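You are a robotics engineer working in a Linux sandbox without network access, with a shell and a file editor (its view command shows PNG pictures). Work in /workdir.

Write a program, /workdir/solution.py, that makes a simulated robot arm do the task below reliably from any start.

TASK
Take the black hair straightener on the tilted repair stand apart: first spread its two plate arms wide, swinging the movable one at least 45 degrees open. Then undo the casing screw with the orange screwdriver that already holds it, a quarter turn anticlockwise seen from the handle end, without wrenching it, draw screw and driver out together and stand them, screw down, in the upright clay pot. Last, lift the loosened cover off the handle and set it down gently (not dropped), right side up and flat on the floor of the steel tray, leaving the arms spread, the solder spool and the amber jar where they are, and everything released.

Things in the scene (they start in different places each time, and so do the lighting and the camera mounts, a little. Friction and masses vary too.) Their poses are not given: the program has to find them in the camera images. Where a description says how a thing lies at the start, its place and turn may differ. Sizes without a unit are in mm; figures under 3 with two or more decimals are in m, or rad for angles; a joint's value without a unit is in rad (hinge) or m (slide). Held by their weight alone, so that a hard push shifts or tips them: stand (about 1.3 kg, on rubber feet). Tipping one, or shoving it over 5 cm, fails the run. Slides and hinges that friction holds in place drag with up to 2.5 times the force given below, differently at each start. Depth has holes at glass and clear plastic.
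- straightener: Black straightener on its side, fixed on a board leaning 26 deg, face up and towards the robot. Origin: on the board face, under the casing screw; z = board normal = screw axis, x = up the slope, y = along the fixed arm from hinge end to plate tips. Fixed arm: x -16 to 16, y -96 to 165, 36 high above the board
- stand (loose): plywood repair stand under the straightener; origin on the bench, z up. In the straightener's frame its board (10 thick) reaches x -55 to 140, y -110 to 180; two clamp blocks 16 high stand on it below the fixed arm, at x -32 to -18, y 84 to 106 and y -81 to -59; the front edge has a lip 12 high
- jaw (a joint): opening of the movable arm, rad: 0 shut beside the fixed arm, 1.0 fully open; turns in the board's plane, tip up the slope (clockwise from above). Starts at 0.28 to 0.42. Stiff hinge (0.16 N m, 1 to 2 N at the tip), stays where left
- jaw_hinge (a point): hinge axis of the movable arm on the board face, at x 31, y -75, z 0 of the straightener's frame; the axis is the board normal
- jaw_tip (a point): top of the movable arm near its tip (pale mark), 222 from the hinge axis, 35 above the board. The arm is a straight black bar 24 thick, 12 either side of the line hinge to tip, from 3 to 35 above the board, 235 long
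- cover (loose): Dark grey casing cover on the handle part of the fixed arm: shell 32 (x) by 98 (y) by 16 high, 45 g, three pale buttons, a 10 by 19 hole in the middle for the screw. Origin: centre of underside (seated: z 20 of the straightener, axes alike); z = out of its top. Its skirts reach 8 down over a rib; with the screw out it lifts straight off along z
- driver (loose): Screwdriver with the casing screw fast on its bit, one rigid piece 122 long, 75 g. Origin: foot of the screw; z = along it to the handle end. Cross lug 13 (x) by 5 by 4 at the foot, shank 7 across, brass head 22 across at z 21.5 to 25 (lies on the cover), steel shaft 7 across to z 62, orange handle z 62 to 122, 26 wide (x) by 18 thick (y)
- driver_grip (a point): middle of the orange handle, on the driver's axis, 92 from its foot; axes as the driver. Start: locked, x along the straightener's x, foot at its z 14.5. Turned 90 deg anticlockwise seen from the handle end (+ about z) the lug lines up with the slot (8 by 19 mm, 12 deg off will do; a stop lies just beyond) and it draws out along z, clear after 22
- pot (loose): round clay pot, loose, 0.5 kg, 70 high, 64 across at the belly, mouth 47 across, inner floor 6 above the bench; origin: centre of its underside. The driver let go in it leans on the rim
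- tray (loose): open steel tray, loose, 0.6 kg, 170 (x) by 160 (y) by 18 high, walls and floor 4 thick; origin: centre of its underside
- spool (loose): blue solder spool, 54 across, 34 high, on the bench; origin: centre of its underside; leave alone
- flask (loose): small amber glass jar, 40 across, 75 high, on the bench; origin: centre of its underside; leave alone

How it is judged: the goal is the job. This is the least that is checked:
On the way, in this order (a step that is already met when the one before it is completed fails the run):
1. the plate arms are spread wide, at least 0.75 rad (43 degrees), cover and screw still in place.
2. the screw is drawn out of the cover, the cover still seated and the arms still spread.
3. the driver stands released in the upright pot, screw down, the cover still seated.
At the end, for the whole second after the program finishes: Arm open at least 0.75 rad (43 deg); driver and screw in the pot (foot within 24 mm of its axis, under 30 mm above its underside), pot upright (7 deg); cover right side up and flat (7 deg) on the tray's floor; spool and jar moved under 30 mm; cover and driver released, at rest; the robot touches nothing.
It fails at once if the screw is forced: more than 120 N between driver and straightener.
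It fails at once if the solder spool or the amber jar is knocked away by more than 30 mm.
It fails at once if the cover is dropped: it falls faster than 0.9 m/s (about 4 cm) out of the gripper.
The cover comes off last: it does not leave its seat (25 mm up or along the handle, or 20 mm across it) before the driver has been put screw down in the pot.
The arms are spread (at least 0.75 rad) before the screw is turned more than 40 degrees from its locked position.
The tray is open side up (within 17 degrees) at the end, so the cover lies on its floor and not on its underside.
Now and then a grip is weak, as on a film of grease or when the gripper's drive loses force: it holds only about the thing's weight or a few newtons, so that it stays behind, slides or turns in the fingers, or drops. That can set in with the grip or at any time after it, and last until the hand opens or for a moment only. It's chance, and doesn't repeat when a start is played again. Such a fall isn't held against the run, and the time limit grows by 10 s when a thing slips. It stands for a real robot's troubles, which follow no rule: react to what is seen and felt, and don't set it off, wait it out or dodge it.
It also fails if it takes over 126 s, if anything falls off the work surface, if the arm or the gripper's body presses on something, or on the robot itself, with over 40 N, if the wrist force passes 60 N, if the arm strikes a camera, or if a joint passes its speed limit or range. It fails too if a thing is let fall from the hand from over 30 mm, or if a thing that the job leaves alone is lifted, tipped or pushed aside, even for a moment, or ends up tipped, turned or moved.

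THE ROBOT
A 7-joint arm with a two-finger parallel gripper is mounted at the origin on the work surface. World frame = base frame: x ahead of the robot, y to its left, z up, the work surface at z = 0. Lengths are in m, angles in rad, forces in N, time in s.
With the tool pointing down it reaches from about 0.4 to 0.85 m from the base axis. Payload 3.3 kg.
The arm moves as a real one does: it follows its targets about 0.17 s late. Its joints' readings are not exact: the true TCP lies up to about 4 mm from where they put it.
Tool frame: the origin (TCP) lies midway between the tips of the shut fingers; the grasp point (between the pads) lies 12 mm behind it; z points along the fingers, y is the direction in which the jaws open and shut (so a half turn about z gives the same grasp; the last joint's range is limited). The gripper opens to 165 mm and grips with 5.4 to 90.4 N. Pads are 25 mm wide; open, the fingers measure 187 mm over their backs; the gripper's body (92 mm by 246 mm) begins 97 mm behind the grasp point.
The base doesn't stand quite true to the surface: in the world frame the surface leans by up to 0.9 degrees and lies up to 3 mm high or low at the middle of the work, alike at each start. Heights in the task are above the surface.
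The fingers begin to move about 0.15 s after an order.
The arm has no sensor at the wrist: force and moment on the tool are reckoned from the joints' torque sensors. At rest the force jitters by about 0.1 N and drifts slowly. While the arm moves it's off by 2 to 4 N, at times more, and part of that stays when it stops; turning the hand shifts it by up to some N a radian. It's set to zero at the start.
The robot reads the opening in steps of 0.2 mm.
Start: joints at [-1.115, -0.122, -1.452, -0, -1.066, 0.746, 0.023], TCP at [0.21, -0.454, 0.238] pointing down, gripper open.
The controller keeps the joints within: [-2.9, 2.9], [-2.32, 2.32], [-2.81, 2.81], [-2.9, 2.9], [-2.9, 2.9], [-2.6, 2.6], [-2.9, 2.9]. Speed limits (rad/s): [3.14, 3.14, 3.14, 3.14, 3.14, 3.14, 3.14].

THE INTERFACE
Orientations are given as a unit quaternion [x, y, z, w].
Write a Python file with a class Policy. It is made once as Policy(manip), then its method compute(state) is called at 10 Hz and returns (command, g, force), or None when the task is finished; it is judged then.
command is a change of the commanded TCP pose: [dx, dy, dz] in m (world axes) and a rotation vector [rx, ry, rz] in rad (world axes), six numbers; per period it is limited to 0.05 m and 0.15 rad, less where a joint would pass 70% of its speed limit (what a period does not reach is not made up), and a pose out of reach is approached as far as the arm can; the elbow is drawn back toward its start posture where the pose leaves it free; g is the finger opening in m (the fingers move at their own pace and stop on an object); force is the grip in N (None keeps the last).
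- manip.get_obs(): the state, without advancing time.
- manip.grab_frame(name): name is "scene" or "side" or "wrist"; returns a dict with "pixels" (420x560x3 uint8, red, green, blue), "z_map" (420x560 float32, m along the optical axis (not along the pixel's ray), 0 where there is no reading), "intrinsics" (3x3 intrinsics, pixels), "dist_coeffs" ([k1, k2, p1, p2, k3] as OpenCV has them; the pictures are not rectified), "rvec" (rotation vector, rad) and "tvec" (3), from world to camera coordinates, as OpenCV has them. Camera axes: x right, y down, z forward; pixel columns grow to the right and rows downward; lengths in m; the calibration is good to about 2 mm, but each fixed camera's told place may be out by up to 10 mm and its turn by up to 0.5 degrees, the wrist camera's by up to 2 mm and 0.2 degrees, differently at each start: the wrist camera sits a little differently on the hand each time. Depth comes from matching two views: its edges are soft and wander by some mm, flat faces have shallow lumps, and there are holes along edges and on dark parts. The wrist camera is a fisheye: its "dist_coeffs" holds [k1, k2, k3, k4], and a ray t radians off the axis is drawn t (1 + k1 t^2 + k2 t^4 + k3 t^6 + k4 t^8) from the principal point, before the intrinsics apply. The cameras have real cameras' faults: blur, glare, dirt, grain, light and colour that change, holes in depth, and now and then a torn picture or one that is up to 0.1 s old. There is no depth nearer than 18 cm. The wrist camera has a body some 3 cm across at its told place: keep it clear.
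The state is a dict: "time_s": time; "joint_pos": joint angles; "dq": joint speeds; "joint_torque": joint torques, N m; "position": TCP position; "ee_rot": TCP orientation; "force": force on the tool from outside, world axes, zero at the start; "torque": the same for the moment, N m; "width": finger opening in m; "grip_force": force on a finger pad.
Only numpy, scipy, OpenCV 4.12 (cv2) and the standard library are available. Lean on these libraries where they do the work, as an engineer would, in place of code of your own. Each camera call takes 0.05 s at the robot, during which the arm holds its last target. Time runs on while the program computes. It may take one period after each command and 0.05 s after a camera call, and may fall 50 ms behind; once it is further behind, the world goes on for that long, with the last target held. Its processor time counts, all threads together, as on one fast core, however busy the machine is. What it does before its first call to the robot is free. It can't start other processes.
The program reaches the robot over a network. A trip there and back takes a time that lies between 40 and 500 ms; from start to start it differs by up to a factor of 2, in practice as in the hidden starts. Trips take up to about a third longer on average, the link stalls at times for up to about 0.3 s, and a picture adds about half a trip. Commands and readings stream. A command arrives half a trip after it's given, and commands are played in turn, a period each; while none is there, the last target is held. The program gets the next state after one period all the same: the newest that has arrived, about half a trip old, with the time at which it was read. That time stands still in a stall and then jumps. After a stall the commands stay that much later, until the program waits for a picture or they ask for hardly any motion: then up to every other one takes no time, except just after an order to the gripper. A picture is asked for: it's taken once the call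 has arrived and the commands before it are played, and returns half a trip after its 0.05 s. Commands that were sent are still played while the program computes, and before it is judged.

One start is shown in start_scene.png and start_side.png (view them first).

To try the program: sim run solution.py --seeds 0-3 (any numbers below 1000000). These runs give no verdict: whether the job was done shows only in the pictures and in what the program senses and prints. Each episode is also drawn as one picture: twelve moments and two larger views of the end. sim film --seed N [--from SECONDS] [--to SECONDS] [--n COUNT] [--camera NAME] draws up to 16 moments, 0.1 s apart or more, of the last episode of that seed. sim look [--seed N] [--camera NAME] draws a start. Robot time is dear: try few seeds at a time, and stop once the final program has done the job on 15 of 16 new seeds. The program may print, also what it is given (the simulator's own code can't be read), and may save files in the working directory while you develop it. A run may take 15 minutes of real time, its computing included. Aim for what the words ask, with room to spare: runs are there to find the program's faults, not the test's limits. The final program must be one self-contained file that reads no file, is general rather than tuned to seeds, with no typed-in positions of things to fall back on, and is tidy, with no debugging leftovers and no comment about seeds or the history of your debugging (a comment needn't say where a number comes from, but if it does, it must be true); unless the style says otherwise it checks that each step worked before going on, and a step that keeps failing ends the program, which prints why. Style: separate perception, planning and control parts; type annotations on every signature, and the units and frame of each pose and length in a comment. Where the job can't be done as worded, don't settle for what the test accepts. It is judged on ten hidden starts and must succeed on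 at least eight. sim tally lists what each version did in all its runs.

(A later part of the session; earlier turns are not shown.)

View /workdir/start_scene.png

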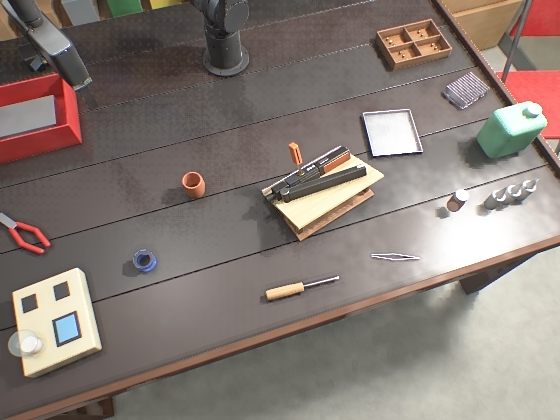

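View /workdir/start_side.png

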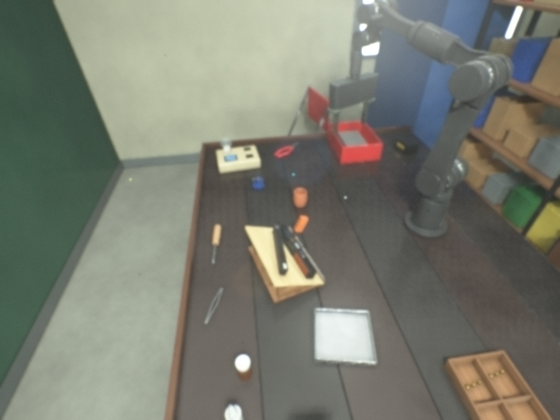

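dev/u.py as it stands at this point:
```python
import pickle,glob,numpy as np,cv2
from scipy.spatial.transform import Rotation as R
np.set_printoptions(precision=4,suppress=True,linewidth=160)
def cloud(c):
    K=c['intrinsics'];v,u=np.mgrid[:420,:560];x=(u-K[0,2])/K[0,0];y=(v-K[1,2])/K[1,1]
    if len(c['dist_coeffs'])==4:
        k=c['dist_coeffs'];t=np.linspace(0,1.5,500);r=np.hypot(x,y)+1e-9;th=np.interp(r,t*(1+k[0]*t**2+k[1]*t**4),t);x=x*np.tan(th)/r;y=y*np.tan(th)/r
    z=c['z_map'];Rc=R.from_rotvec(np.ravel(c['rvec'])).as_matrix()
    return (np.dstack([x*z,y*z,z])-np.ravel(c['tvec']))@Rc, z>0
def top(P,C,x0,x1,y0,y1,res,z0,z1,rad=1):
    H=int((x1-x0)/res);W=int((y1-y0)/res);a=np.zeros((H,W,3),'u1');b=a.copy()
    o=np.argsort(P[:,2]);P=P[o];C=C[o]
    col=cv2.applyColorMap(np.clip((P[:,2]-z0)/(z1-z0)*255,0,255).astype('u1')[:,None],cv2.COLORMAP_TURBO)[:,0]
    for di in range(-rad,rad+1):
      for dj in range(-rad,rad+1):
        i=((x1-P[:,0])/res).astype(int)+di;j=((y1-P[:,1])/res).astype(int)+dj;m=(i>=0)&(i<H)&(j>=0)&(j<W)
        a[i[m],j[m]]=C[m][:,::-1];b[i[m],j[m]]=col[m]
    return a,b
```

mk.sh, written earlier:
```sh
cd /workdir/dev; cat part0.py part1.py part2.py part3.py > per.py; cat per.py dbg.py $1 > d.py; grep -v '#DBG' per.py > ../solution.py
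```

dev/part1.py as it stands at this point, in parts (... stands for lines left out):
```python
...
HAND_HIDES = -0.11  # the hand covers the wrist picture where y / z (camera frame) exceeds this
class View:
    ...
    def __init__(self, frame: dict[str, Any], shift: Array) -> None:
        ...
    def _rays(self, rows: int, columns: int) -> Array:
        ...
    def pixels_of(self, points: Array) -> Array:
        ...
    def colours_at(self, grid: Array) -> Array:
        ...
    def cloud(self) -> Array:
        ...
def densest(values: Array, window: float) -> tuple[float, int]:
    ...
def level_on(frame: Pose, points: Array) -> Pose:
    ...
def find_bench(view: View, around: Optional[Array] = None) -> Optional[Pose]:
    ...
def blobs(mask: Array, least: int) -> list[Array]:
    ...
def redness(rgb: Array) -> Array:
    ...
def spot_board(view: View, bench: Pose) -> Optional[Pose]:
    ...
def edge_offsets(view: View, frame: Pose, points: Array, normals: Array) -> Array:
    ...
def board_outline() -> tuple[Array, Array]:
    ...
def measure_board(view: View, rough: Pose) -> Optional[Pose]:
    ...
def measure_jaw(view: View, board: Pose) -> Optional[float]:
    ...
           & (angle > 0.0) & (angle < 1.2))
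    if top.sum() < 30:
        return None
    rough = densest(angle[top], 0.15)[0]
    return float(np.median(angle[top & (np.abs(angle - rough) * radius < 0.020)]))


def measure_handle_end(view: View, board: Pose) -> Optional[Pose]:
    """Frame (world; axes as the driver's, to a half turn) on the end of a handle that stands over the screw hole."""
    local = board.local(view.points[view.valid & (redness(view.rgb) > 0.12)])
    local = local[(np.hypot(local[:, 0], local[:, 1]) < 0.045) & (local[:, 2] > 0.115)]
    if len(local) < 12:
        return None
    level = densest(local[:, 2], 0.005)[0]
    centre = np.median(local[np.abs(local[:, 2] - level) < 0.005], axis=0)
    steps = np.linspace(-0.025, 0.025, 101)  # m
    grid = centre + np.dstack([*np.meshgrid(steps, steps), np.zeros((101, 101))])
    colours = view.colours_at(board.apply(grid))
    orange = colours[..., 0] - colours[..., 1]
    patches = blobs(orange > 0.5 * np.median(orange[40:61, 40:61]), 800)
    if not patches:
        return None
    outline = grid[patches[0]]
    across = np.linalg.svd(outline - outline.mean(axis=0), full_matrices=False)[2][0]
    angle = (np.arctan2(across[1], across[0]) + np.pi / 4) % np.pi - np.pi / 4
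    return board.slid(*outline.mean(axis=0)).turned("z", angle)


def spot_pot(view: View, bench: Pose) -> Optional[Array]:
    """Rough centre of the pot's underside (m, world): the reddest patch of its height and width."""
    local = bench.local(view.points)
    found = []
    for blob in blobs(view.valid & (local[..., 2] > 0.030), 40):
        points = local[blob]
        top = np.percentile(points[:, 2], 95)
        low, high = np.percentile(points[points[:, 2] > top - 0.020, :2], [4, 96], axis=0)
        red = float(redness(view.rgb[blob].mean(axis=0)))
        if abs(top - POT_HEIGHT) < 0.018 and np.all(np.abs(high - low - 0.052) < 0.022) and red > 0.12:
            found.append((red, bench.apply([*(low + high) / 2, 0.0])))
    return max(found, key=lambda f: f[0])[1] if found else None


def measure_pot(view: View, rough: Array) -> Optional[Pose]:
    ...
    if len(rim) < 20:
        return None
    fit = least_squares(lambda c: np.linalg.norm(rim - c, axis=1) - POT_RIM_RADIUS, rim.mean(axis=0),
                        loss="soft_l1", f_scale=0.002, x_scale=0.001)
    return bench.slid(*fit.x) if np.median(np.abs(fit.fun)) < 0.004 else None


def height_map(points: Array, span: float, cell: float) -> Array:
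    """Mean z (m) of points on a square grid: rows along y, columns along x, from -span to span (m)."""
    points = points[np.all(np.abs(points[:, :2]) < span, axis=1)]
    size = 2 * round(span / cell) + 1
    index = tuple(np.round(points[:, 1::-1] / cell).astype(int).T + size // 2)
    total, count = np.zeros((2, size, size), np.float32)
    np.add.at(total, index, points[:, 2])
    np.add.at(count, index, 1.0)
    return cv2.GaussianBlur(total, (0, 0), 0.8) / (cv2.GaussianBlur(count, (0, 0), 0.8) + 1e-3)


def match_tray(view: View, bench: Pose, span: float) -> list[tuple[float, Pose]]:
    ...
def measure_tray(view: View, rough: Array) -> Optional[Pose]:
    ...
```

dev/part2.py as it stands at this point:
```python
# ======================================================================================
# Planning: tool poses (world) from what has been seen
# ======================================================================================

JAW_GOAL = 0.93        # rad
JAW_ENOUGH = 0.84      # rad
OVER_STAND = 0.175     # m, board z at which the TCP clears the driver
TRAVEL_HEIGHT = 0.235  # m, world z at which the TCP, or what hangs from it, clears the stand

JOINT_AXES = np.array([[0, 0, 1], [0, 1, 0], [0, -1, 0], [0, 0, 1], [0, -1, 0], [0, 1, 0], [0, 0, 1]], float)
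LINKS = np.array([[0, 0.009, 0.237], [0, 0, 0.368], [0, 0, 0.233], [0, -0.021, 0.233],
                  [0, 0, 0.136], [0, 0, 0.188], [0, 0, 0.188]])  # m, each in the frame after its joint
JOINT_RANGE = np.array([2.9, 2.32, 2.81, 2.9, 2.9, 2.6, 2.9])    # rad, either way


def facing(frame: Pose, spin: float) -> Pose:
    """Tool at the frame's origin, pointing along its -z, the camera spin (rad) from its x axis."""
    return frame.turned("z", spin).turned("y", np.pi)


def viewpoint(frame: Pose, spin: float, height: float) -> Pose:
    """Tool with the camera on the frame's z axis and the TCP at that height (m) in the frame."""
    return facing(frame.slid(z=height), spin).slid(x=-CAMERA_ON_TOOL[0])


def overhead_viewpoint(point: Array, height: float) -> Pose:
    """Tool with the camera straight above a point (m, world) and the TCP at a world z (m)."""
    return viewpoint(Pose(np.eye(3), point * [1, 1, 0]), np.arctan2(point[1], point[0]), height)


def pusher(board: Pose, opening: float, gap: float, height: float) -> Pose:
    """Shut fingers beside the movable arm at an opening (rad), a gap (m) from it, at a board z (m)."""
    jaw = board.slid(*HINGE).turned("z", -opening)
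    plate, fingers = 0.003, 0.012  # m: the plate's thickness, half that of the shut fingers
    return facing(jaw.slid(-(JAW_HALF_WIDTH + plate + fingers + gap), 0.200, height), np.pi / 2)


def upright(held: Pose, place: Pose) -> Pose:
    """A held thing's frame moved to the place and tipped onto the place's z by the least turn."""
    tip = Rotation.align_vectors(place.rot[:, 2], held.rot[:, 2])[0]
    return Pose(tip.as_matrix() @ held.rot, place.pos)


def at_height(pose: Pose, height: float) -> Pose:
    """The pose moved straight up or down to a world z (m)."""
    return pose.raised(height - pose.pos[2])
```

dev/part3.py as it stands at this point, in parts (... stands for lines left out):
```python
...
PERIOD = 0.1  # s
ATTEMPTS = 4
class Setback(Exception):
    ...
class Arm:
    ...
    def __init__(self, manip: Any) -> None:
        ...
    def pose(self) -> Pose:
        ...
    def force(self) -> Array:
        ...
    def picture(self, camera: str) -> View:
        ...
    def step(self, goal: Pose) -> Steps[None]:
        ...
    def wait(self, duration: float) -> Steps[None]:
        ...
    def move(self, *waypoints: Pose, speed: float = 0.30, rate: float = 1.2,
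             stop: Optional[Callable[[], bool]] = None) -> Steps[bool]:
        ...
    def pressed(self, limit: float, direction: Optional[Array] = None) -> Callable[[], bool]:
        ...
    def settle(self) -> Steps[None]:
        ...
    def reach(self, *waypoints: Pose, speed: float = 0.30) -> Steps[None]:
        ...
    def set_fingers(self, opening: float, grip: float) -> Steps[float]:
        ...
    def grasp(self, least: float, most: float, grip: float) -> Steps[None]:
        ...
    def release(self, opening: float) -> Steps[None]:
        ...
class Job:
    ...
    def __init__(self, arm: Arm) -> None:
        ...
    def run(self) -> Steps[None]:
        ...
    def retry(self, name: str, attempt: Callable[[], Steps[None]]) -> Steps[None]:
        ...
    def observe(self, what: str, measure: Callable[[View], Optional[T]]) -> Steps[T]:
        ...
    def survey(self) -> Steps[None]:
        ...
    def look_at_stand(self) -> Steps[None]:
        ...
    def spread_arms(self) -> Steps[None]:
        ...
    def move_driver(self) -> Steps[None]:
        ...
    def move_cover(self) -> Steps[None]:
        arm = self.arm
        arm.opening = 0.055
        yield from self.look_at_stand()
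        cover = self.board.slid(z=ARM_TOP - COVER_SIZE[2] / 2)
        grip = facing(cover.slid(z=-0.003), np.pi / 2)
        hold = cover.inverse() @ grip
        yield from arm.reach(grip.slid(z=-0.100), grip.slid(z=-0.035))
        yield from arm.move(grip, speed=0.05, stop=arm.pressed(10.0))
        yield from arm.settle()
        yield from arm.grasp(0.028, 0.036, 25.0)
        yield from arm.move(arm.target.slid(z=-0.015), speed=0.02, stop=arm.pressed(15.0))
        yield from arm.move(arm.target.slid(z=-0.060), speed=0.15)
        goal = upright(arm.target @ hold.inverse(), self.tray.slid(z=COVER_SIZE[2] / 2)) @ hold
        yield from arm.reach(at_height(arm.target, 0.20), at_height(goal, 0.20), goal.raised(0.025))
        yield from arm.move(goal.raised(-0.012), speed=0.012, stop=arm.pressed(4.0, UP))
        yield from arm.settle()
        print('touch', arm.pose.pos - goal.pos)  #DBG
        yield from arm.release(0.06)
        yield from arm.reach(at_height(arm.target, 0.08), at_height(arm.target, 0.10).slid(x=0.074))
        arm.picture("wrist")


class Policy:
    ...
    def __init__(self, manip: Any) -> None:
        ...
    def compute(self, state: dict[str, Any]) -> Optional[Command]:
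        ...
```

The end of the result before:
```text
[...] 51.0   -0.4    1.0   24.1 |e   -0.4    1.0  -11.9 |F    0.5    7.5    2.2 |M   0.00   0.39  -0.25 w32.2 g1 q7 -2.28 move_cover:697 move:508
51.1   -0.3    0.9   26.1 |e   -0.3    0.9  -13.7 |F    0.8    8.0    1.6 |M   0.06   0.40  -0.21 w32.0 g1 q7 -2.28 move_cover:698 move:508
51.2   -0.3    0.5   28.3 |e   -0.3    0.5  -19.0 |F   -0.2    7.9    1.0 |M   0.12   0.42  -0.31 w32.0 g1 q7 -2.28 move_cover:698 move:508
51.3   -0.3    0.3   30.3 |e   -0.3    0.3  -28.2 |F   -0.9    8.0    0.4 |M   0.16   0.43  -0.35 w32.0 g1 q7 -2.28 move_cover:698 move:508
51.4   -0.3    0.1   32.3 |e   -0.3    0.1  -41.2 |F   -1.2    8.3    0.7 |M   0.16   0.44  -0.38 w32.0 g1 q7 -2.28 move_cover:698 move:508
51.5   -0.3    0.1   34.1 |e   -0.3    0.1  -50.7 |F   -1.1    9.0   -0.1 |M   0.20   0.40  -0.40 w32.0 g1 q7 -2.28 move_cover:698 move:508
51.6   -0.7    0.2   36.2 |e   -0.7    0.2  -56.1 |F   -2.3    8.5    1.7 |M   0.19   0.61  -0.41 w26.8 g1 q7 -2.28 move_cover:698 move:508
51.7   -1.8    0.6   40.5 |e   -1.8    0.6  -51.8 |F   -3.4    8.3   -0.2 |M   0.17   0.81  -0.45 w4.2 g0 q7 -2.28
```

```bash
cd /workdir/dev; cat > inj0.py <<'E'
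def _retry(self,name,attempt):
    try: yield from attempt()
    except Setback as e:
        print(name,e);arm=self.arm;p=arm.pose.pos;arm.held_width=None
        yield from arm.reach(at_height(arm.target,.2),overhead_viewpoint(p,.17));arm.picture('wrist')
        yield from arm.reach(arm.target.slid(x=.10));arm.picture('wrist');arm.picture('scene')
        yield from arm.move(at_height(arm.target,.23))
Job.retry=_retry
def inject(s,st,c,k):
    a=s.arm
    if a.held_width:
        rs=np.random.RandomState(int(abs(s.M.fr[0][2]['tvec'][0])*1e7)+int(a.held_width>.025))
        if abs(s.job.board.local(a.target.pos)[1])>rs.uniform(.0,.2): return c[0],(.022 if a.held_width<.025 else .035) if s.__dict__.setdefault(f't{a.held_width}',st['time_s'])>st['time_s']-.4 else 0.,c[2]
    return c
E
sh mk.sh inj0.py; cd ..; time sim run dev/d.py --seeds 3-6
```

```text
seed 3: ran (12.59 s, 0.12 s of it while the program computed)
  peaks (forces smoothed over 0.04 s; joint_speed as a share of its limit): {'wrist_N': 2.59, 'joint_speed': 0.31}
  printed:
    finding the things the tray is not to be seen
    Traceback (most recent call last):
      File "/workdir/dev/d.py", line 742, in compute
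        try: c=super().compute(st)
               ~~~~~~~~~~~~~~~^^^^
      File "/workdir/dev/d.py", line 719, in compute
        return next(self.steps, None)
      File "/workdir/dev/d.py", line 588, in run
        yield from self.retry("spreading the arms", self.spread_arms)
      File "/workdir/dev/d.py", line 750, in _retry
        try: yield from attempt()
             ^^^^^^^^^^^^^^^^^^^^
      File "/workdir/dev/d.py", line 649, in spread_arms
        yield from arm.move(pusher(board, opening, 0.012, OVER_STAND))
                            ~~~~~~^^^^^^^^^^^^^^^^^^^^^^^^^^^^^^^^^^^
      File "/workdir/dev/d.py", line 426, in pusher
        jaw = board.slid(*HINGE).turned("z", -opening)
                                             ^^^^^^^^
    TypeError: bad operand type for unary -: 'NoneType'
    
    KEY 94996
seed 4: ran (18.31 s, 0.09 s of it while the program computed)
  peaks (forces smoothed over 0.04 s; joint_speed as a share of its limit): {'wrist_N': 2.55, 'joint_speed': 0.45}
  printed:
    [ 0.4368 -0.1842  0.0103] [ 0.4449 -0.1839  0.    ] [0.416  0.38   0.0127] [0.432  0.38   0.0064]
    Traceback (most recent call last):
      File "/workdir/dev/d.py", line 742, in compute
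        try: c=super().compute(st)
               ~~~~~~~~~~~~~~~^^^^
      File "/workdir/dev/d.py", line 719, in compute
        return next(self.steps, None)
      File "/workdir/dev/d.py", line 587, in run
        yield from self.retry("finding the things", self.survey)
      File "/workdir/dev/d.py", line 750, in _retry
        try: yield from attempt()
             ^^^^^^^^^^^^^^^^^^^^
      File "/workdir/dev/d.py", line 636, in survey
        arm.camera_shift[:2] += np.linalg.lstsq((rots[1] - rots[0])[:, :2], ends[0].pos - ends[1].pos, rcond=None)[0]
                                                                            ^^^^^^^^^^^
    AttributeError: 'NoneType' object has no attribute 'pos'
    
    KEY 76241
seed 5: ran (14.75 s, 0.15 s of it while the program computed)
  peaks (forces smoothed over 0.04 s; joint_speed as a share of its limit): {'wrist_N': 2.52, 'joint_speed': 0.23}
  printed:
    finding the things the tray is not to be seen
    Traceback (most recent call last):
      File "/workdir/dev/d.py", line 742, in compute
        try: c=super().compute(st)
               ~~~~~~~~~~~~~~~^^^^
      File "/workdir/dev/d.py", line 719, in compute
        return next(self.steps, None)
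      File "/workdir/dev/d.py", line 588, in run
        yield from self.retry("spreading the arms", self.spread_arms)
      File "/workdir/dev/d.py", line 750, in _retry
        try: yield from attempt()
             ^^^^^^^^^^^^^^^^^^^^
      File "/workdir/dev/d.py", line 649, in spread_arms
        yield from arm.move(pusher(board, opening, 0.012, OVER_STAND))
                            ~~~~~~^^^^^^^^^^^^^^^^^^^^^^^^^^^^^^^^^^^
      File "/workdir/dev/d.py", line 426, in pusher
        jaw = board.slid(*HINGE).turned("z", -opening)
                                             ^^^^^^^^
    TypeError: bad operand type for unary -: 'NoneType'
    
    KEY 56056
seed 6: ran (32.06 s, 0.12 s of it while the program computed)
  peaks (forces smoothed over 0.04 s; joint_speed as a share of its limit): {'wrist_N': 9.59, 'joint_speed': 0.63}
  printed:
    finding the things the tray is not to be seen
    board moved [-0.0016  0.001   0.0027] [ 0.0109 -0.0122 -0.0047]
    jaw 0.3565943811464485 0.8922404300881817
    end [-0.0016  0.0003  0.1361] [ 0.0216 -0.0011 -0.0431]
    Traceback (most recent call last):
      File "/workdir/dev/d.py", line 742, in compute
        try: c=super().compute(st)
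               ~~~~~~~~~~~~~~~^^^^
      File "/workdir/dev/d.py", line 719, in compute
        return next(self.steps, None)
      File "/workdir/dev/d.py", line 589, in run
        yield from self.retry("moving the screw to the pot", self.move_driver)
      File "/workdir/dev/d.py", line 750, in _retry
        try: yield from attempt()
             ^^^^^^^^^^^^^^^^^^^^
      File "/workdir/dev/d.py", line 675, in move_driver
        goal = upright(arm.target @ hold.inverse(), self.pot.slid(z=POT_FLOOR)) @ hold
                                                    ^^^^^^^^
    AttributeError: 'Job' object has no attribute 'pot'
    
    KEY 21935
seed 3 drawn, picture: /workdir/pics/film_8_3.png
seed 4 drawn, picture: /workdir/pics/film_8_4.png
seed 5 drawn, picture: /workdir/pics/film_8_5.png
seed 6 drawn, picture: /workdir/pics/film_8_6.png
4 run

real	0m51.028s
user	0m0.033s
sys	0m0.014s
```

```bash
cd /workdir/dev; cat > a5.py <<'E'
from u import *
from per import *
Z=np.zeros(3);rows=[]
for k in [94996,76241,56056,21935]:
    fr,log,P,sh=pickle.load(open(f'runs/{k}.pkl','rb'))
    v=View(fr[0][2],Z);be=find_bench(v);print(k,be.pos,be.rot[:,2],[(round(s*1e3,2),p.pos) for s,p in match_tray(v,be.slid(.5),.7)],spot_pot(v,be))
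    h=be.local(v.points)[...,2];im=cv2.applyColorMap(np.clip((h+.01)/.04*255,0,255).astype('u1'),cv2.COLORMAP_TURBO);im[~v.valid]=0
    rows.append(np.hstack([fr[0][2]['pixels'][...,::-1],im,fr[3][2]['pixels'][...,::-1]])[20:340])
cv2.imwrite('m.png',np.vstack(rows))
E
python3 a5.py
```

View /workdir/dev/m.png

```text
94996 [ 0.      0.     -0.0122] [-0.0105 -0.0007  0.9999] [(1.62, array([ 0.44  ,  0.376 , -0.0073])), (0.72, array([ 0.356 ,  0.472 , -0.0082])), (0.67, array([ 0.368 ,  0.248 , -0.0082]))] [ 0.4899 -0.2639 -0.0073]
76241 [0.     0.     0.0093] [-0.0041 -0.0043  1.    ] [(2.25, array([0.416 , 0.38  , 0.0127])), (1.2, array([0.288 , 0.624 , 0.0132])), (0.71, array([ 0.424 , -0.292 ,  0.0098]))] [ 0.4368 -0.1842  0.0103]
56056 [ 0.      0.     -0.0027] [-0.0054 -0.0001  1.    ] [(1.62, array([ 0.54  , -0.352 ,  0.0002])), (0.89, array([ 0.136 ,  0.636 , -0.0019])), (0.78, array([ 0.384 , -0.392 , -0.0006]))] [ 0.4293  0.4265 -0.0003]
21935 [ 0.      0.     -0.0048] [-0.0114 -0.004   0.9999] [(1.09, array([ 0.248 , -0.296 , -0.0032])), (1.03, array([ 0.14  ,  0.592 , -0.0008])), (1.01, array([ 0.58  , -0.584 , -0.0005]))] [0.5209 0.4066 0.0028]
```

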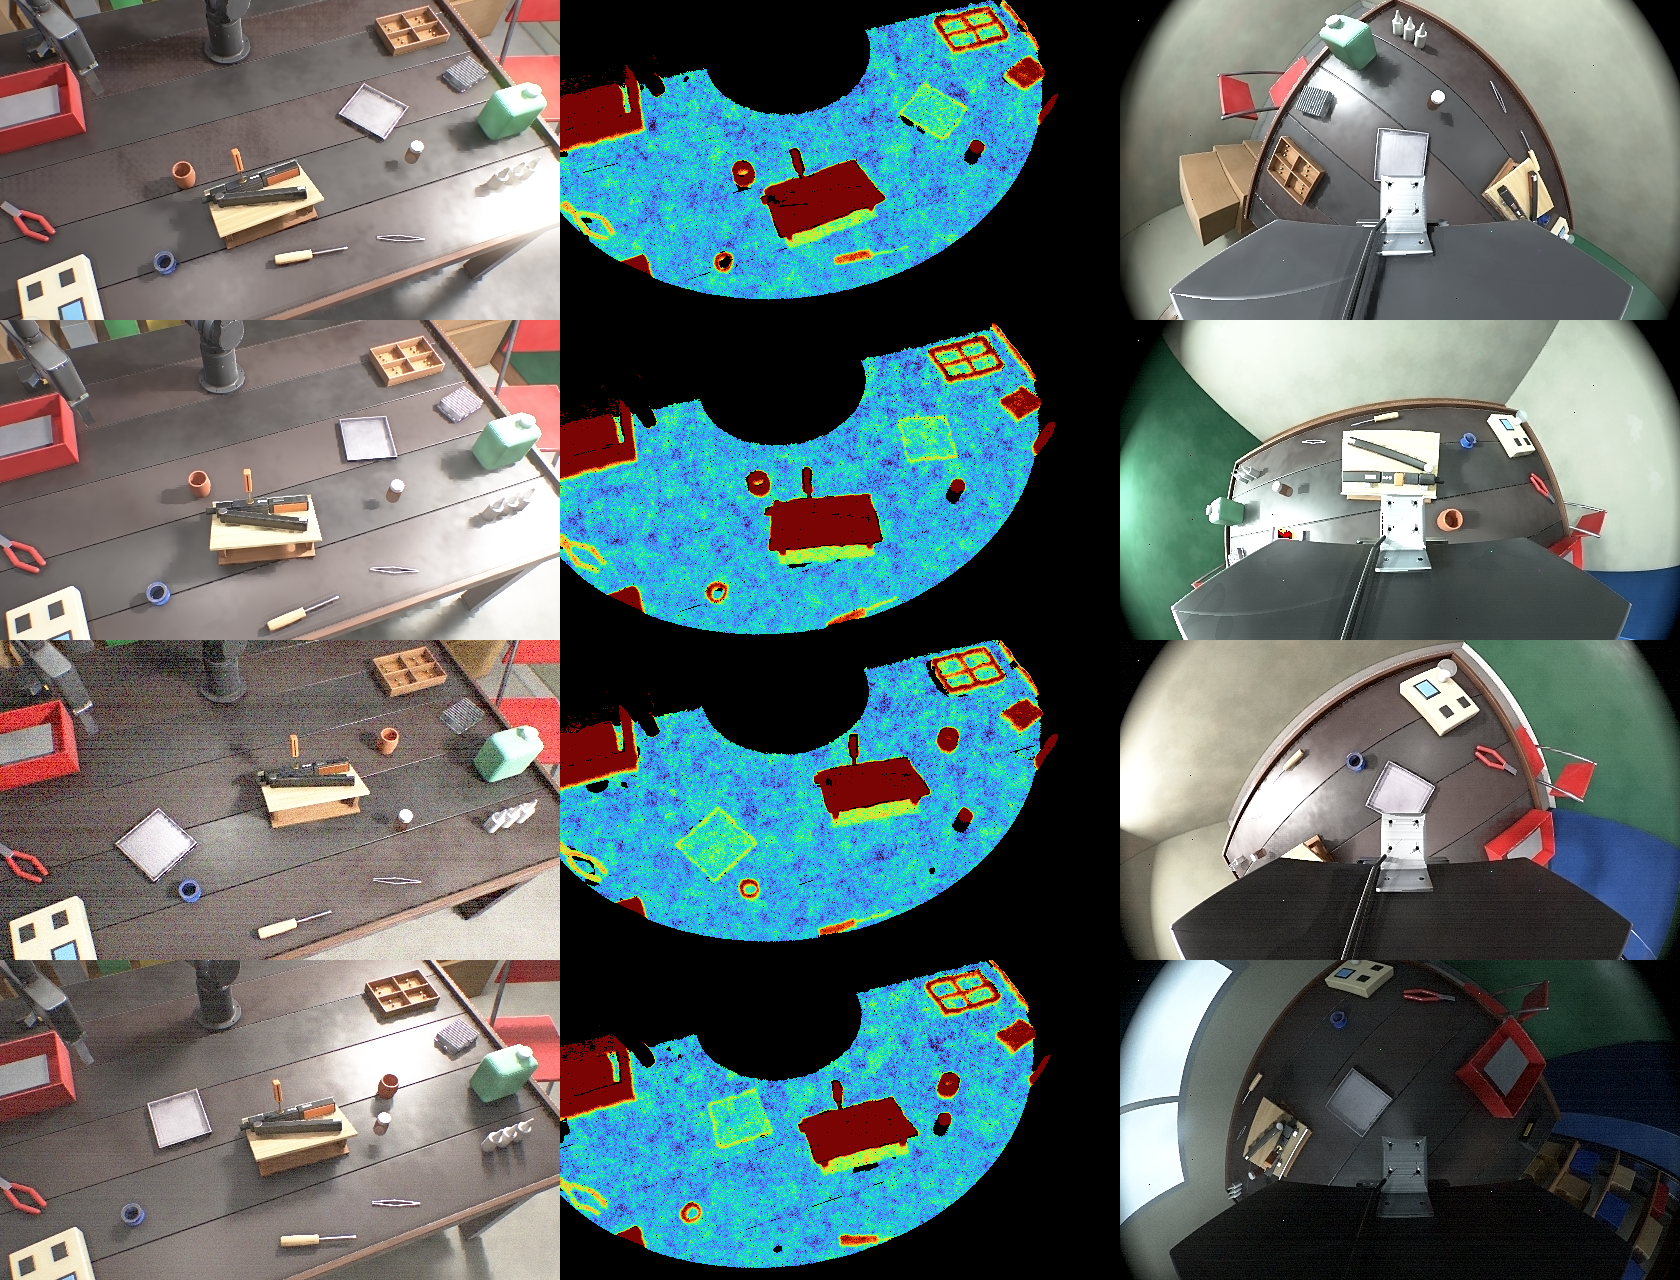

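```bash
cd /workdir/dev; cat > a6.py <<'E'
from u import *
from per import *
Z=np.zeros(3);rows=[]
for k,ii in [(76241,[3,4]),(21935,[-1]),(29570,[3,4,7])]:
  fr,log,P,sh=pickle.load(open(f'runs/{k}.pkl','rb'))
  for i in ii:
    v=View(fr[i][2],Z);b=Pose(*P['board'])
    h=b.local(v.points)[...,2];im=cv2.applyColorMap(np.clip((h+.01)/.16*255,0,255).astype('u1'),cv2.COLORMAP_TURBO);im[~v.valid]=0
    c=lambda a:cv2.resize(a[150:200,245:315],None,fx=8,fy=8,interpolation=0)
    rows.append(np.vstack([c(fr[i][2]['pixels'][...,::-1]),c(im)]));print(v.rgb[177,280])
cv2.imwrite('m.png',np.vstack([np.hstack(rows[:3]),np.hstack(rows[3:])]))
E
python3 a6.py
```

View /workdir/dev/m.png

```text
[255. 238. 171.]
[255. 192. 127.]
[136. 100.  75.]
[117. 139. 144.]
[94. 61. 42.]
[140.  89.  58.]
```

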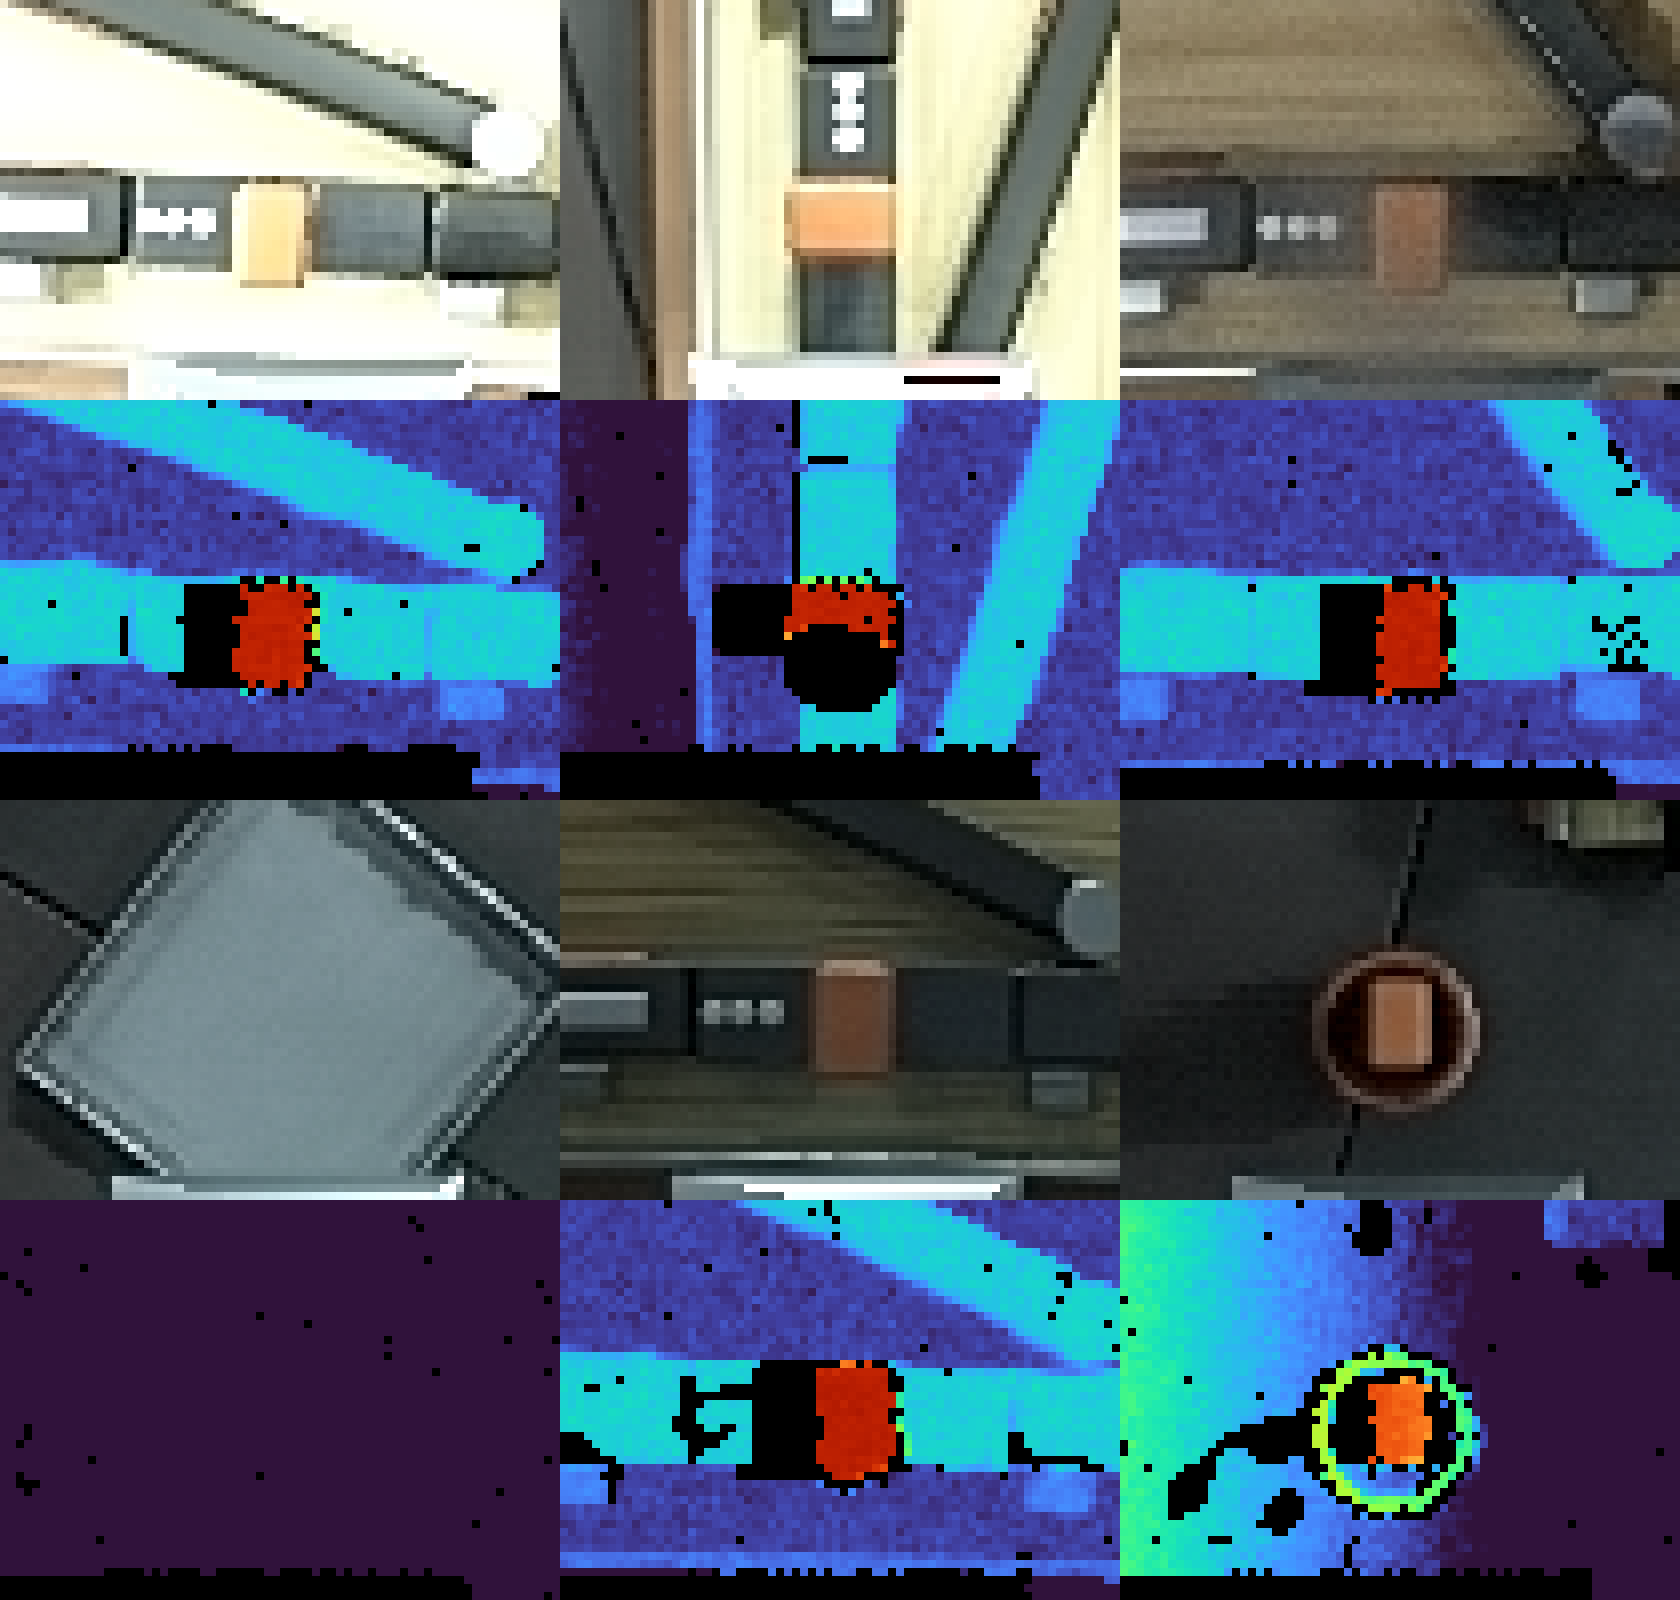

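```bash
cd /workdir/dev; python3 - <<'E'
s=open('part1.py').read()
def rep(s,a,b,new): 
    i=s.index(a);j=s.index(b) if b else len(s);return s[:i]+new+s[j:]
s=rep(s,'def measure_handle_end','def spot_pot','''def spun(image: Array, angle: float) -> Array:
    """A square map (rows along y, columns along x) redrawn in axes turned by an angle (rad)."""
    middle = (len(image) - 1) / 2
    matrix = cv2.getRotationMatrix2D((middle, middle), float(np.degrees(angle)), 1.0)
    return cv2.warpAffine(image, matrix, image.shape[:2], borderMode=cv2.BORDER_REPLICATE)


def fit_rectangle(view: View, frame: Pose, size: Array, angles: Array, slack: float) -> Pose:
    """The frame (world) moved in its x-y plane onto the colour outline of a rectangle.

    size: along x and y (m); angles: the turns to try (rad); slack: the largest shift to try (m).
    """
    cell = 0.0005  # m
    half = np.round(size / 2 / cell).astype(int)
    play = round(slack / cell)
    middle = int(np.hypot(*half)) + 2 * play + 6
    steps = cell * np.arange(-middle, middle + 1)
    x, y = np.meshgrid(steps, steps)
    colours = view.colours_at(frame.apply(np.dstack([x, y, np.zeros_like(x)])))
    colours = cv2.GaussianBlur(colours - 0.6 * colours.mean(axis=2, keepdims=True), (0, 0), 2.0)
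    window = slice(middle - play, middle + play + 1)
    fits = []
    for angle in angles:
        image, score = spun(colours, angle), 0.0
        for axis, box, reach in ((1, (1, 2 * half[1] - 7), half[0]), (0, (2 * half[0] - 7, 1), half[1])):
            edge = np.sqrt(np.linalg.norm(np.gradient(cv2.blur(image, box), axis=axis), axis=2))
            score = score + (np.roll(edge, reach, axis) + np.roll(edge, -reach, axis))[window, window]
        row, column = ndimage.center_of_mass(np.maximum(score - 0.98 * score.max(), 0.0))
        fits.append((score.max(), frame.turned("z", angle).slid(cell * (column - play), cell * (row - play))))
    return max(fits, key=lambda fit: fit[0])[1]


def measure_handle_end(view: View, board: Pose) -> Optional[Pose]:
    """Frame (world) on the end of a handle that stands over the screw hole, x across its width."""
    local = board.local(view.cloud())
    local = local[(np.hypot(local[:, 0], local[:, 1]) < 0.035) & (local[:, 2] > 0.125)]
    if len(local) < 30:
        return None
    level = densest(local[:, 2], 0.005)[0]
    centre = np.median(local[np.abs(local[:, 2] - level) < 0.005], axis=0)
    return fit_rectangle(view, board.slid(*centre), HANDLE_SIZE[:2], np.radians(np.arange(-10, 111, 5)), 0.007)


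''')
s=rep(s,'def height_map',None,'''def flat_map(points: Array, values: Array, span: float, cell: float) -> Array:
    """Mean of the values of points (m) on a grid: rows along y, columns along x, from -span to span (m)."""
    inside = np.all(np.abs(points[:, :2]) < span, axis=1)
    size = 2 * round(span / cell) + 1
    index = tuple(np.round(points[inside, 1::-1] / cell).astype(int).T + size // 2)
    total, count = np.zeros((2, size, size), np.float32)
    np.add.at(total, index, values[inside])
    np.add.at(count, index, 1.0)
    return cv2.GaussianBlur(total, (0, 0), 0.8) / (cv2.GaussianBlur(count, (0, 0), 0.8) + 1e-3)


def find_tray(view: View, bench: Pose, span: float) -> Optional[Pose]:
    """Frame (world, to a quarter turn) in the middle of the tray's floor.

    It is the low, square plateau within span (m) of the bench frame's origin that stands out
    best, in height and brightness, on all four sides.
    """
    cell = 0.005  # m
    local = bench.local(view.cloud())
    height = flat_map(local, local[:, 2], span, cell)
    light = np.log(view.rgb[view.valid].min(axis=1) + 10.0)
    light = flat_map(local, light - np.median(light), span, cell)
    half = round(TRAY_SIZE[:2].mean() / 2 / cell)
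    tall = cv2.blur((height > 0.024).astype(np.float32), (2 * half - 5,) * 2) > 0.02
    maps = np.dstack([np.clip(height, -0.004, 0.008), light])
    yaws = np.radians(np.arange(0, 90, 6))
    scores = []
    for yaw in yaws:
        image, sides = spun(maps, yaw), []
        for axis, box in enumerate([(2 * half - 3, 5), (5, 2 * half - 3)]):
            band = cv2.blur(image, box)
            for way in (-1, 1):
                step = np.roll(band, way * (half - 2), axis) - np.roll(band, way * (half + 4), axis)
                sides.append(step[..., 0] + 0.003 * np.clip(step[..., 1], 0.0, 0.5))
        scores.append(spun((np.min(sides, axis=0) + np.mean(sides, axis=0)) / 2, -yaw))
    _, score, _, (column, row) = cv2.minMaxLoc(np.where(tall, 0.0, np.max(scores, axis=0)))
    print('tray score', round(score * 1e3, 2), round(1e3 * cv2.circle(np.where(tall, 0.0, np.max(scores, axis=0)), (column, row), 20, 0, -1).max(), 2))  #DBG
    if score < 0.0028:  # m
        return None
    yaw = yaws[np.argmax([s[row, column] for s in scores])]
    middle = len(height) // 2
    return bench.slid(cell * (column - middle), cell * (row - middle), TRAY_WALL).turned("z", yaw)


def measure_tray(view: View, rough: Array) -> Optional[Pose]:
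    """Frame (world) in the middle of the tray's floor, from a close view of a point (m, world)."""
    bench = find_bench(view, rough)
    return None if bench is None else find_tray(view, bench, 0.25)


''')
open('part1.py','w').write(s)
s=open('part2.py').read()
s=rep(s,'def overhead_viewpoint','def pusher','''def overhead_viewpoint(point: Array, height: float) -> Pose:
    """Tool with the camera about straight above a point (m, world) and the TCP at a world z (m).

    The hand is tipped towards the base so that it hides none of the point's surroundings.
    """
    frame = Pose(turn("z", np.arctan2(point[1], point[0])), point * [1, 1, 0])
    return facing(frame.slid(-0.125, 0.0, height).turned("y", 0.15), 0.0)


''')
open('part2.py','w').write(s)
E
sh mk.sh inj0.py; cat > a7.py <<'E'
from u import *
from per import *
import time
cv2.setNumThreads(1)
Z=np.zeros(3)
for f in glob.glob('runs/*'):
    fr,log,P,sh=pickle.load(open(f,'rb'))
    v=View(fr[0][2],Z);be=find_bench(v);t=time.time();tr=find_tray(v,be.slid(.5),.7);print(f,tr.pos,time.time()-t)
    b=Pose(*P['board'])
    for n,_,x in fr[1:]:
        v=View(x,Z)
        if np.linalg.norm((v.camera.pos-tr.pos)[:2])<.25: t=measure_tray(v,tr.pos);print('   ',t and t.pos)
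        if np.linalg.norm(b.local(v.camera.pos)[:2])<.03:
            t=time.time();h=measure_handle_end(v,b);print('   H',h and (b.local(h.pos)*1e3,rotation_between(b.rot,h.rot)@b.rot),time.time()-t)
E
python3 a7.py
```

```text
tray score 4.21 2.26
runs/76241.pkl [0.42   0.38   0.0167] 0.10854125022888184
tray score 4.93 1.35
    [0.4299 0.3799 0.0062]
   H (array([ -0.1259,   0.5996, 135.4568]), array([-0.    ,  0.    ,  0.0873])) 0.04307842254638672
   H (array([ -2.8194,   0.7674, 135.4337]), array([0., 0., 0.])) 0.04350090026855469
tray score 5.24 2.48
runs/94996.pkl [ 0.4349  0.375  -0.0034] 0.09761261940002441
tray score 5.07 1.57
    [0.4549 0.39   0.0074]
tray score 5.05 1.27
    [0.4549 0.385  0.0074]
tray score 5.35 1.22
    [0.4499 0.385  0.0072]
tray score 5.42 1.52
    [0.4449 0.38   0.0072]
tray score 5.2 1.55
    [0.4449 0.38   0.0075]
tray score 4.29 2.81
runs/29570.pkl [ 0.5299  0.3299 -0.0051] 0.0834662914276123
tray score 5.43 1.36
    [0.5349 0.3299 0.0043]
tray score 5.02 1.32
    [0.5349 0.3299 0.0043]
   H (array([  0.1208,   1.1935, 136.9366]), array([0., 0., 0.])) 0.033556461334228516
   H (array([ -2.0367,   0.3299, 136.488 ]), array([0., 0., 0.])) 0.03498959541320801
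   H (array([  0.5835,   1.2722, 137.0947]), array([0., 0., 0.])) 0.03189539909362793
   H None 0.0011518001556396484
tray score 5.2 2.25
runs/56056.pkl [ 0.54   -0.355   0.0042] 0.07503533363342285
tray score 4.23 1.73
    [ 0.5499 -0.355   0.004 ]
tray score 4.21 1.75
    [ 0.5499 -0.355   0.0041]
tray score 4.23 1.73
    [ 0.5499 -0.355   0.004 ]
tray score 5.7 1.52
    [ 0.5499 -0.355   0.0042]
tray score 5.67 1.55
    [ 0.5499 -0.355   0.0045]
tray score 5.16 2.19
runs/21935.pkl [ 0.3949 -0.245   0.0027] 0.08670663833618164
tray score 6.09 1.68
    [ 0.3949 -0.2401  0.0071]
tray score 6.34 1.73
    [ 0.3949 -0.24    0.007 ]
tray score 6.0 1.59
    [ 0.3949 -0.24    0.007 ]
tray score 5.6 1.7
    [ 0.3949 -0.245   0.0066]
   H (array([ -2.9625,   0.2442, 136.0959]), array([0., 0., 0.])) 0.0349116325378418
```

```bash
cd /workdir; time sim run dev/d.py --seeds 3-6
```

```text
seed 3: ran (1.68 s, 0.05 s of it while the program computed)
  peaks (forces smoothed over 0.04 s; joint_speed as a share of its limit): {'wrist_N': 0.13, 'joint_speed': 0.0}
  printed:
    Traceback (most recent call last):
      File "/workdir/dev/d.py", line 766, in compute
        try: c=super().compute(st)
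               ~~~~~~~~~~~~~~~^^^^
      File "/workdir/dev/d.py", line 743, in compute
        return next(self.steps, None)
      File "/workdir/dev/d.py", line 611, in run
        yield from self.retry("finding the things", self.survey)
      File "/workdir/dev/d.py", line 774, in _retry
        try: yield from attempt()
             ^^^^^^^^^^^^^^^^^^^^
      File "/workdir/dev/d.py", line 642, in survey
        self.board, pot, tray = spot_board(view, bench), spot_pot(view, bench), match_tray(view, bench.slid(0.5), 0.7)[0][1].pos
                                                                                ^^^^^^^^^^
    NameError: name 'match_tray' is not defined
    
    KEY 94996
seed 4: ran (1.93 s, 0.05 s of it while the program computed)
  peaks (forces smoothed over 0.04 s; joint_speed as a share of its limit): {'wrist_N': 0.13, 'joint_speed': 0.0}
  printed:
    Traceback (most recent call last):
      File "/workdir/dev/d.py", line 766, in compute
        try: c=super().compute(st)
               ~~~~~~~~~~~~~~~^^^^
      File "/workdir/dev/d.py", line 743, in compute
        return next(self.steps, None)
      File "/workdir/dev/d.py", line 611, in run
        yield from self.retry("finding the things", self.survey)
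      File "/workdir/dev/d.py", line 774, in _retry
        try: yield from attempt()
             ^^^^^^^^^^^^^^^^^^^^
      File "/workdir/dev/d.py", line 642, in survey
        self.board, pot, tray = spot_board(view, bench), spot_pot(view, bench), match_tray(view, bench.slid(0.5), 0.7)[0][1].pos
                                                                                ^^^^^^^^^^
    NameError: name 'match_tray' is not defined
    
    KEY 76241
seed 5: ran (1.98 s)
  peaks (forces smoothed over 0.04 s; joint_speed as a share of its limit): {'wrist_N': 0.13, 'joint_speed': 0.0}
  printed:
    Traceback (most recent call last):
      File "/workdir/dev/d.py", line 766, in compute
        try: c=super().compute(st)
               ~~~~~~~~~~~~~~~^^^^
      File "/workdir/dev/d.py", line 743, in compute
        return next(self.steps, None)
      File "/workdir/dev/d.py", line 611, in run
        yield from self.retry("finding the things", self.survey)
      File "/workdir/dev/d.py", line 774, in _retry
        try: yield from attempt()
             ^^^^^^^^^^^^^^^^^^^^
      File "/workdir/dev/d.py", line 642, in survey
        self.board, pot, tray = spot_board(view, bench), spot_pot(view, bench), match_tray(view, bench.slid(0.5), 0.7)[0][1].pos
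                                                                                ^^^^^^^^^^
    NameError: name 'match_tray' is not defined
    
    KEY 56056
seed 6: ran (1.74 s)
  peaks (forces smoothed over 0.04 s; joint_speed as a share of its limit): {'wrist_N': 0.13, 'joint_speed': 0.0}
  printed:
    Traceback (most recent call last):
      File "/workdir/dev/d.py", line 766, in compute
        try: c=super().compute(st)
               ~~~~~~~~~~~~~~~^^^^
      File "/workdir/dev/d.py", line 743, in compute
        return next(self.steps, None)
      File "/workdir/dev/d.py", line 611, in run
        yield from self.retry("finding the things", self.survey)
      File "/workdir/dev/d.py", line 774, in _retry
        try: yield from attempt()
             ^^^^^^^^^^^^^^^^^^^^
      File "/workdir/dev/d.py", line 642, in survey
        self.board, pot, tray = spot_board(view, bench), spot_pot(view, bench), match_tray(view, bench.slid(0.5), 0.7)[0][1].pos
                                                                                ^^^^^^^^^^
    NameError: name 'match_tray' is not defined
    
    KEY 21935
4 run

real	0m4.365s
user	0m0.039s
sys	0m0.004s
```

```bash
cd /workdir/dev; sed -i 's/match_tray(view, bench.slid(0.5), 0.7)\[0\]\[1\]/find_tray(view, bench.slid(0.5), 0.7)/; s/0\.27)/0.235)/g; s/at_height(arm.target, 0.20), at_height(goal, 0.20)/at_height(arm.target, 0.155), at_height(goal, 0.155)/' part3.py; sh mk.sh inj0.py; cd ..; sim run dev/d.py --seeds 3-3 | tee dev/o.txt; grep -q Traceback dev/o.txt || sim run dev/d.py --seeds 4-6
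```

```text
seed 3: ran (58.48 s, 0.07 s of it while the program computed)
  peaks (forces smoothed over 0.04 s; joint_speed as a share of its limit): {'wrist_N': 7.2, 'joint_speed': 0.45}
  printed:
    tray score 5.24 2.48
    tray score 5.19 1.65
    [ 0.4899 -0.2639 -0.0073] [ 0.4944 -0.2653  0.0009] [ 0.4349  0.375  -0.0034] [0.4399 0.38   0.0068]
    shift [ 0.0008 -0.0005  0.    ] [array([-0.0008,  0.0004,  0.136 ]), array([-0.0021,  0.0007,  0.1354])]
    board moved [-0.0007 -0.0003 -0.0002] [-0.0011 -0.0007  0.0011]
    jaw 0.36813037581792657 0.9145376853305585
    end [-0.0004  0.0001  0.1361] [0. 0. 0.]
    KEY 94996
    board moved [-0.0001 -0.0001  0.0001] [ 0.0008 -0.0003 -0.0028]
    moving the cover to the tray it slipped out of the fingers
    Done.
seed 3 drawn, picture: /workdir/pics/film_13_3.png
1 run
seed 4: ran (64.64 s, 0.12 s of it while the program computed)
  peaks (forces smoothed over 0.04 s; joint_speed as a share of its limit): {'wrist_N': 10.3, 'joint_speed': 0.65}
  printed:
    tray score 4.21 2.26
    tray score 6.12 1.55
    [ 0.4368 -0.1842  0.0103] [ 0.4447 -0.1838 -0.0004] [0.42   0.38   0.0167] [0.4299 0.3799 0.0057]
    shift [ 0.0014 -0.0005  0.    ] [array([-0.0012,  0.0002,  0.1354]), array([-0.0031,  0.0011,  0.1346])]
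    board moved [-0.0005  0.0012 -0.0001] [ 0.0006 -0.0019 -0.0023]
    jaw 0.30565847111089006 0.9012043484587311
    end [-0.0015 -0.0002  0.1356] [0. 0. 0.]
    KEY 76241
    board moved [-0.0006 -0.001   0.    ] [ 0.0007 -0.0012 -0.0012]
    moving the cover to the tray it slipped out of the fingers
    Done.
seed 5: ran (64.98 s, 0.12 s of it while the program computed)
  peaks (forces smoothed over 0.04 s; joint_speed as a share of its limit): {'wrist_N': 9.04, 'joint_speed': 0.51}
  printed:
    tray score 5.2 2.25
    tray score 5.62 1.61
    [ 0.4293  0.4265 -0.0003] [0.437  0.4367 0.0005] [ 0.54   -0.355   0.0042] [ 0.5499 -0.355   0.0036]
    shift [0.0016 0.0012 0.    ] [array([-0.0015,  0.0006,  0.136 ]), array([-0.002 ,  0.0034,  0.1365])]
    board moved [-0.0008  0.0003 -0.    ] [-0.0004  0.0006  0.0019]
    jaw 0.28045599757214434 0.8953460511690451
    end [-0.0007  0.0002  0.1361] [0. 0. 0.]
    KEY 56056
    moving the screw to the pot it slipped out of the fingers
    board moved [ 0.0007 -0.0006  0.0001] [ 0.0002 -0.001  -0.0012]
    moving the cover to the tray it slipped out of the fingers
    Done.
seed 6: ran (54.48 s, 0.12 s of it while the program computed)
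  peaks (forces smoothed over 0.04 s; joint_speed as a share of its limit): {'wrist_N': 32.32, 'joint_speed': 0.47}
  printed:
    tray score 5.16 2.19
    tray score 5.77 1.64
    [0.5209 0.4066 0.0028] [0.5224 0.4091 0.0049] [ 0.3949 -0.245   0.0027] [ 0.3949 -0.2401  0.0058]
    shift [-0.0009  0.0006  0.    ] [array([-0.0036,  0.0011,  0.1357]), array([-0.0021,  0.0009,  0.1359])]
    board moved [-0.0007  0.0006  0.    ] [-0.0017 -0.0015  0.0012]
    jaw 0.3310230439010401 0.906146369035546
    end [-0.0029 -0.0002  0.1359] [0. 0. 0.]
    KEY 21935
    moving the screw to the pot it slipped out of the fingers
    board moved [-0.0241 -0.0041  0.0119] [ 0.0003  0.0024 -0.0186]
    moving the cover to the tray the fingers closed to 11 mm
    Done.
seed 4 drawn, picture: /workdir/pics/film_16_4.png
seed 5 drawn, picture: /workdir/pics/film_16_5.png
seed 6 drawn, picture: /workdir/pics/film_16_6.png
3 run
```

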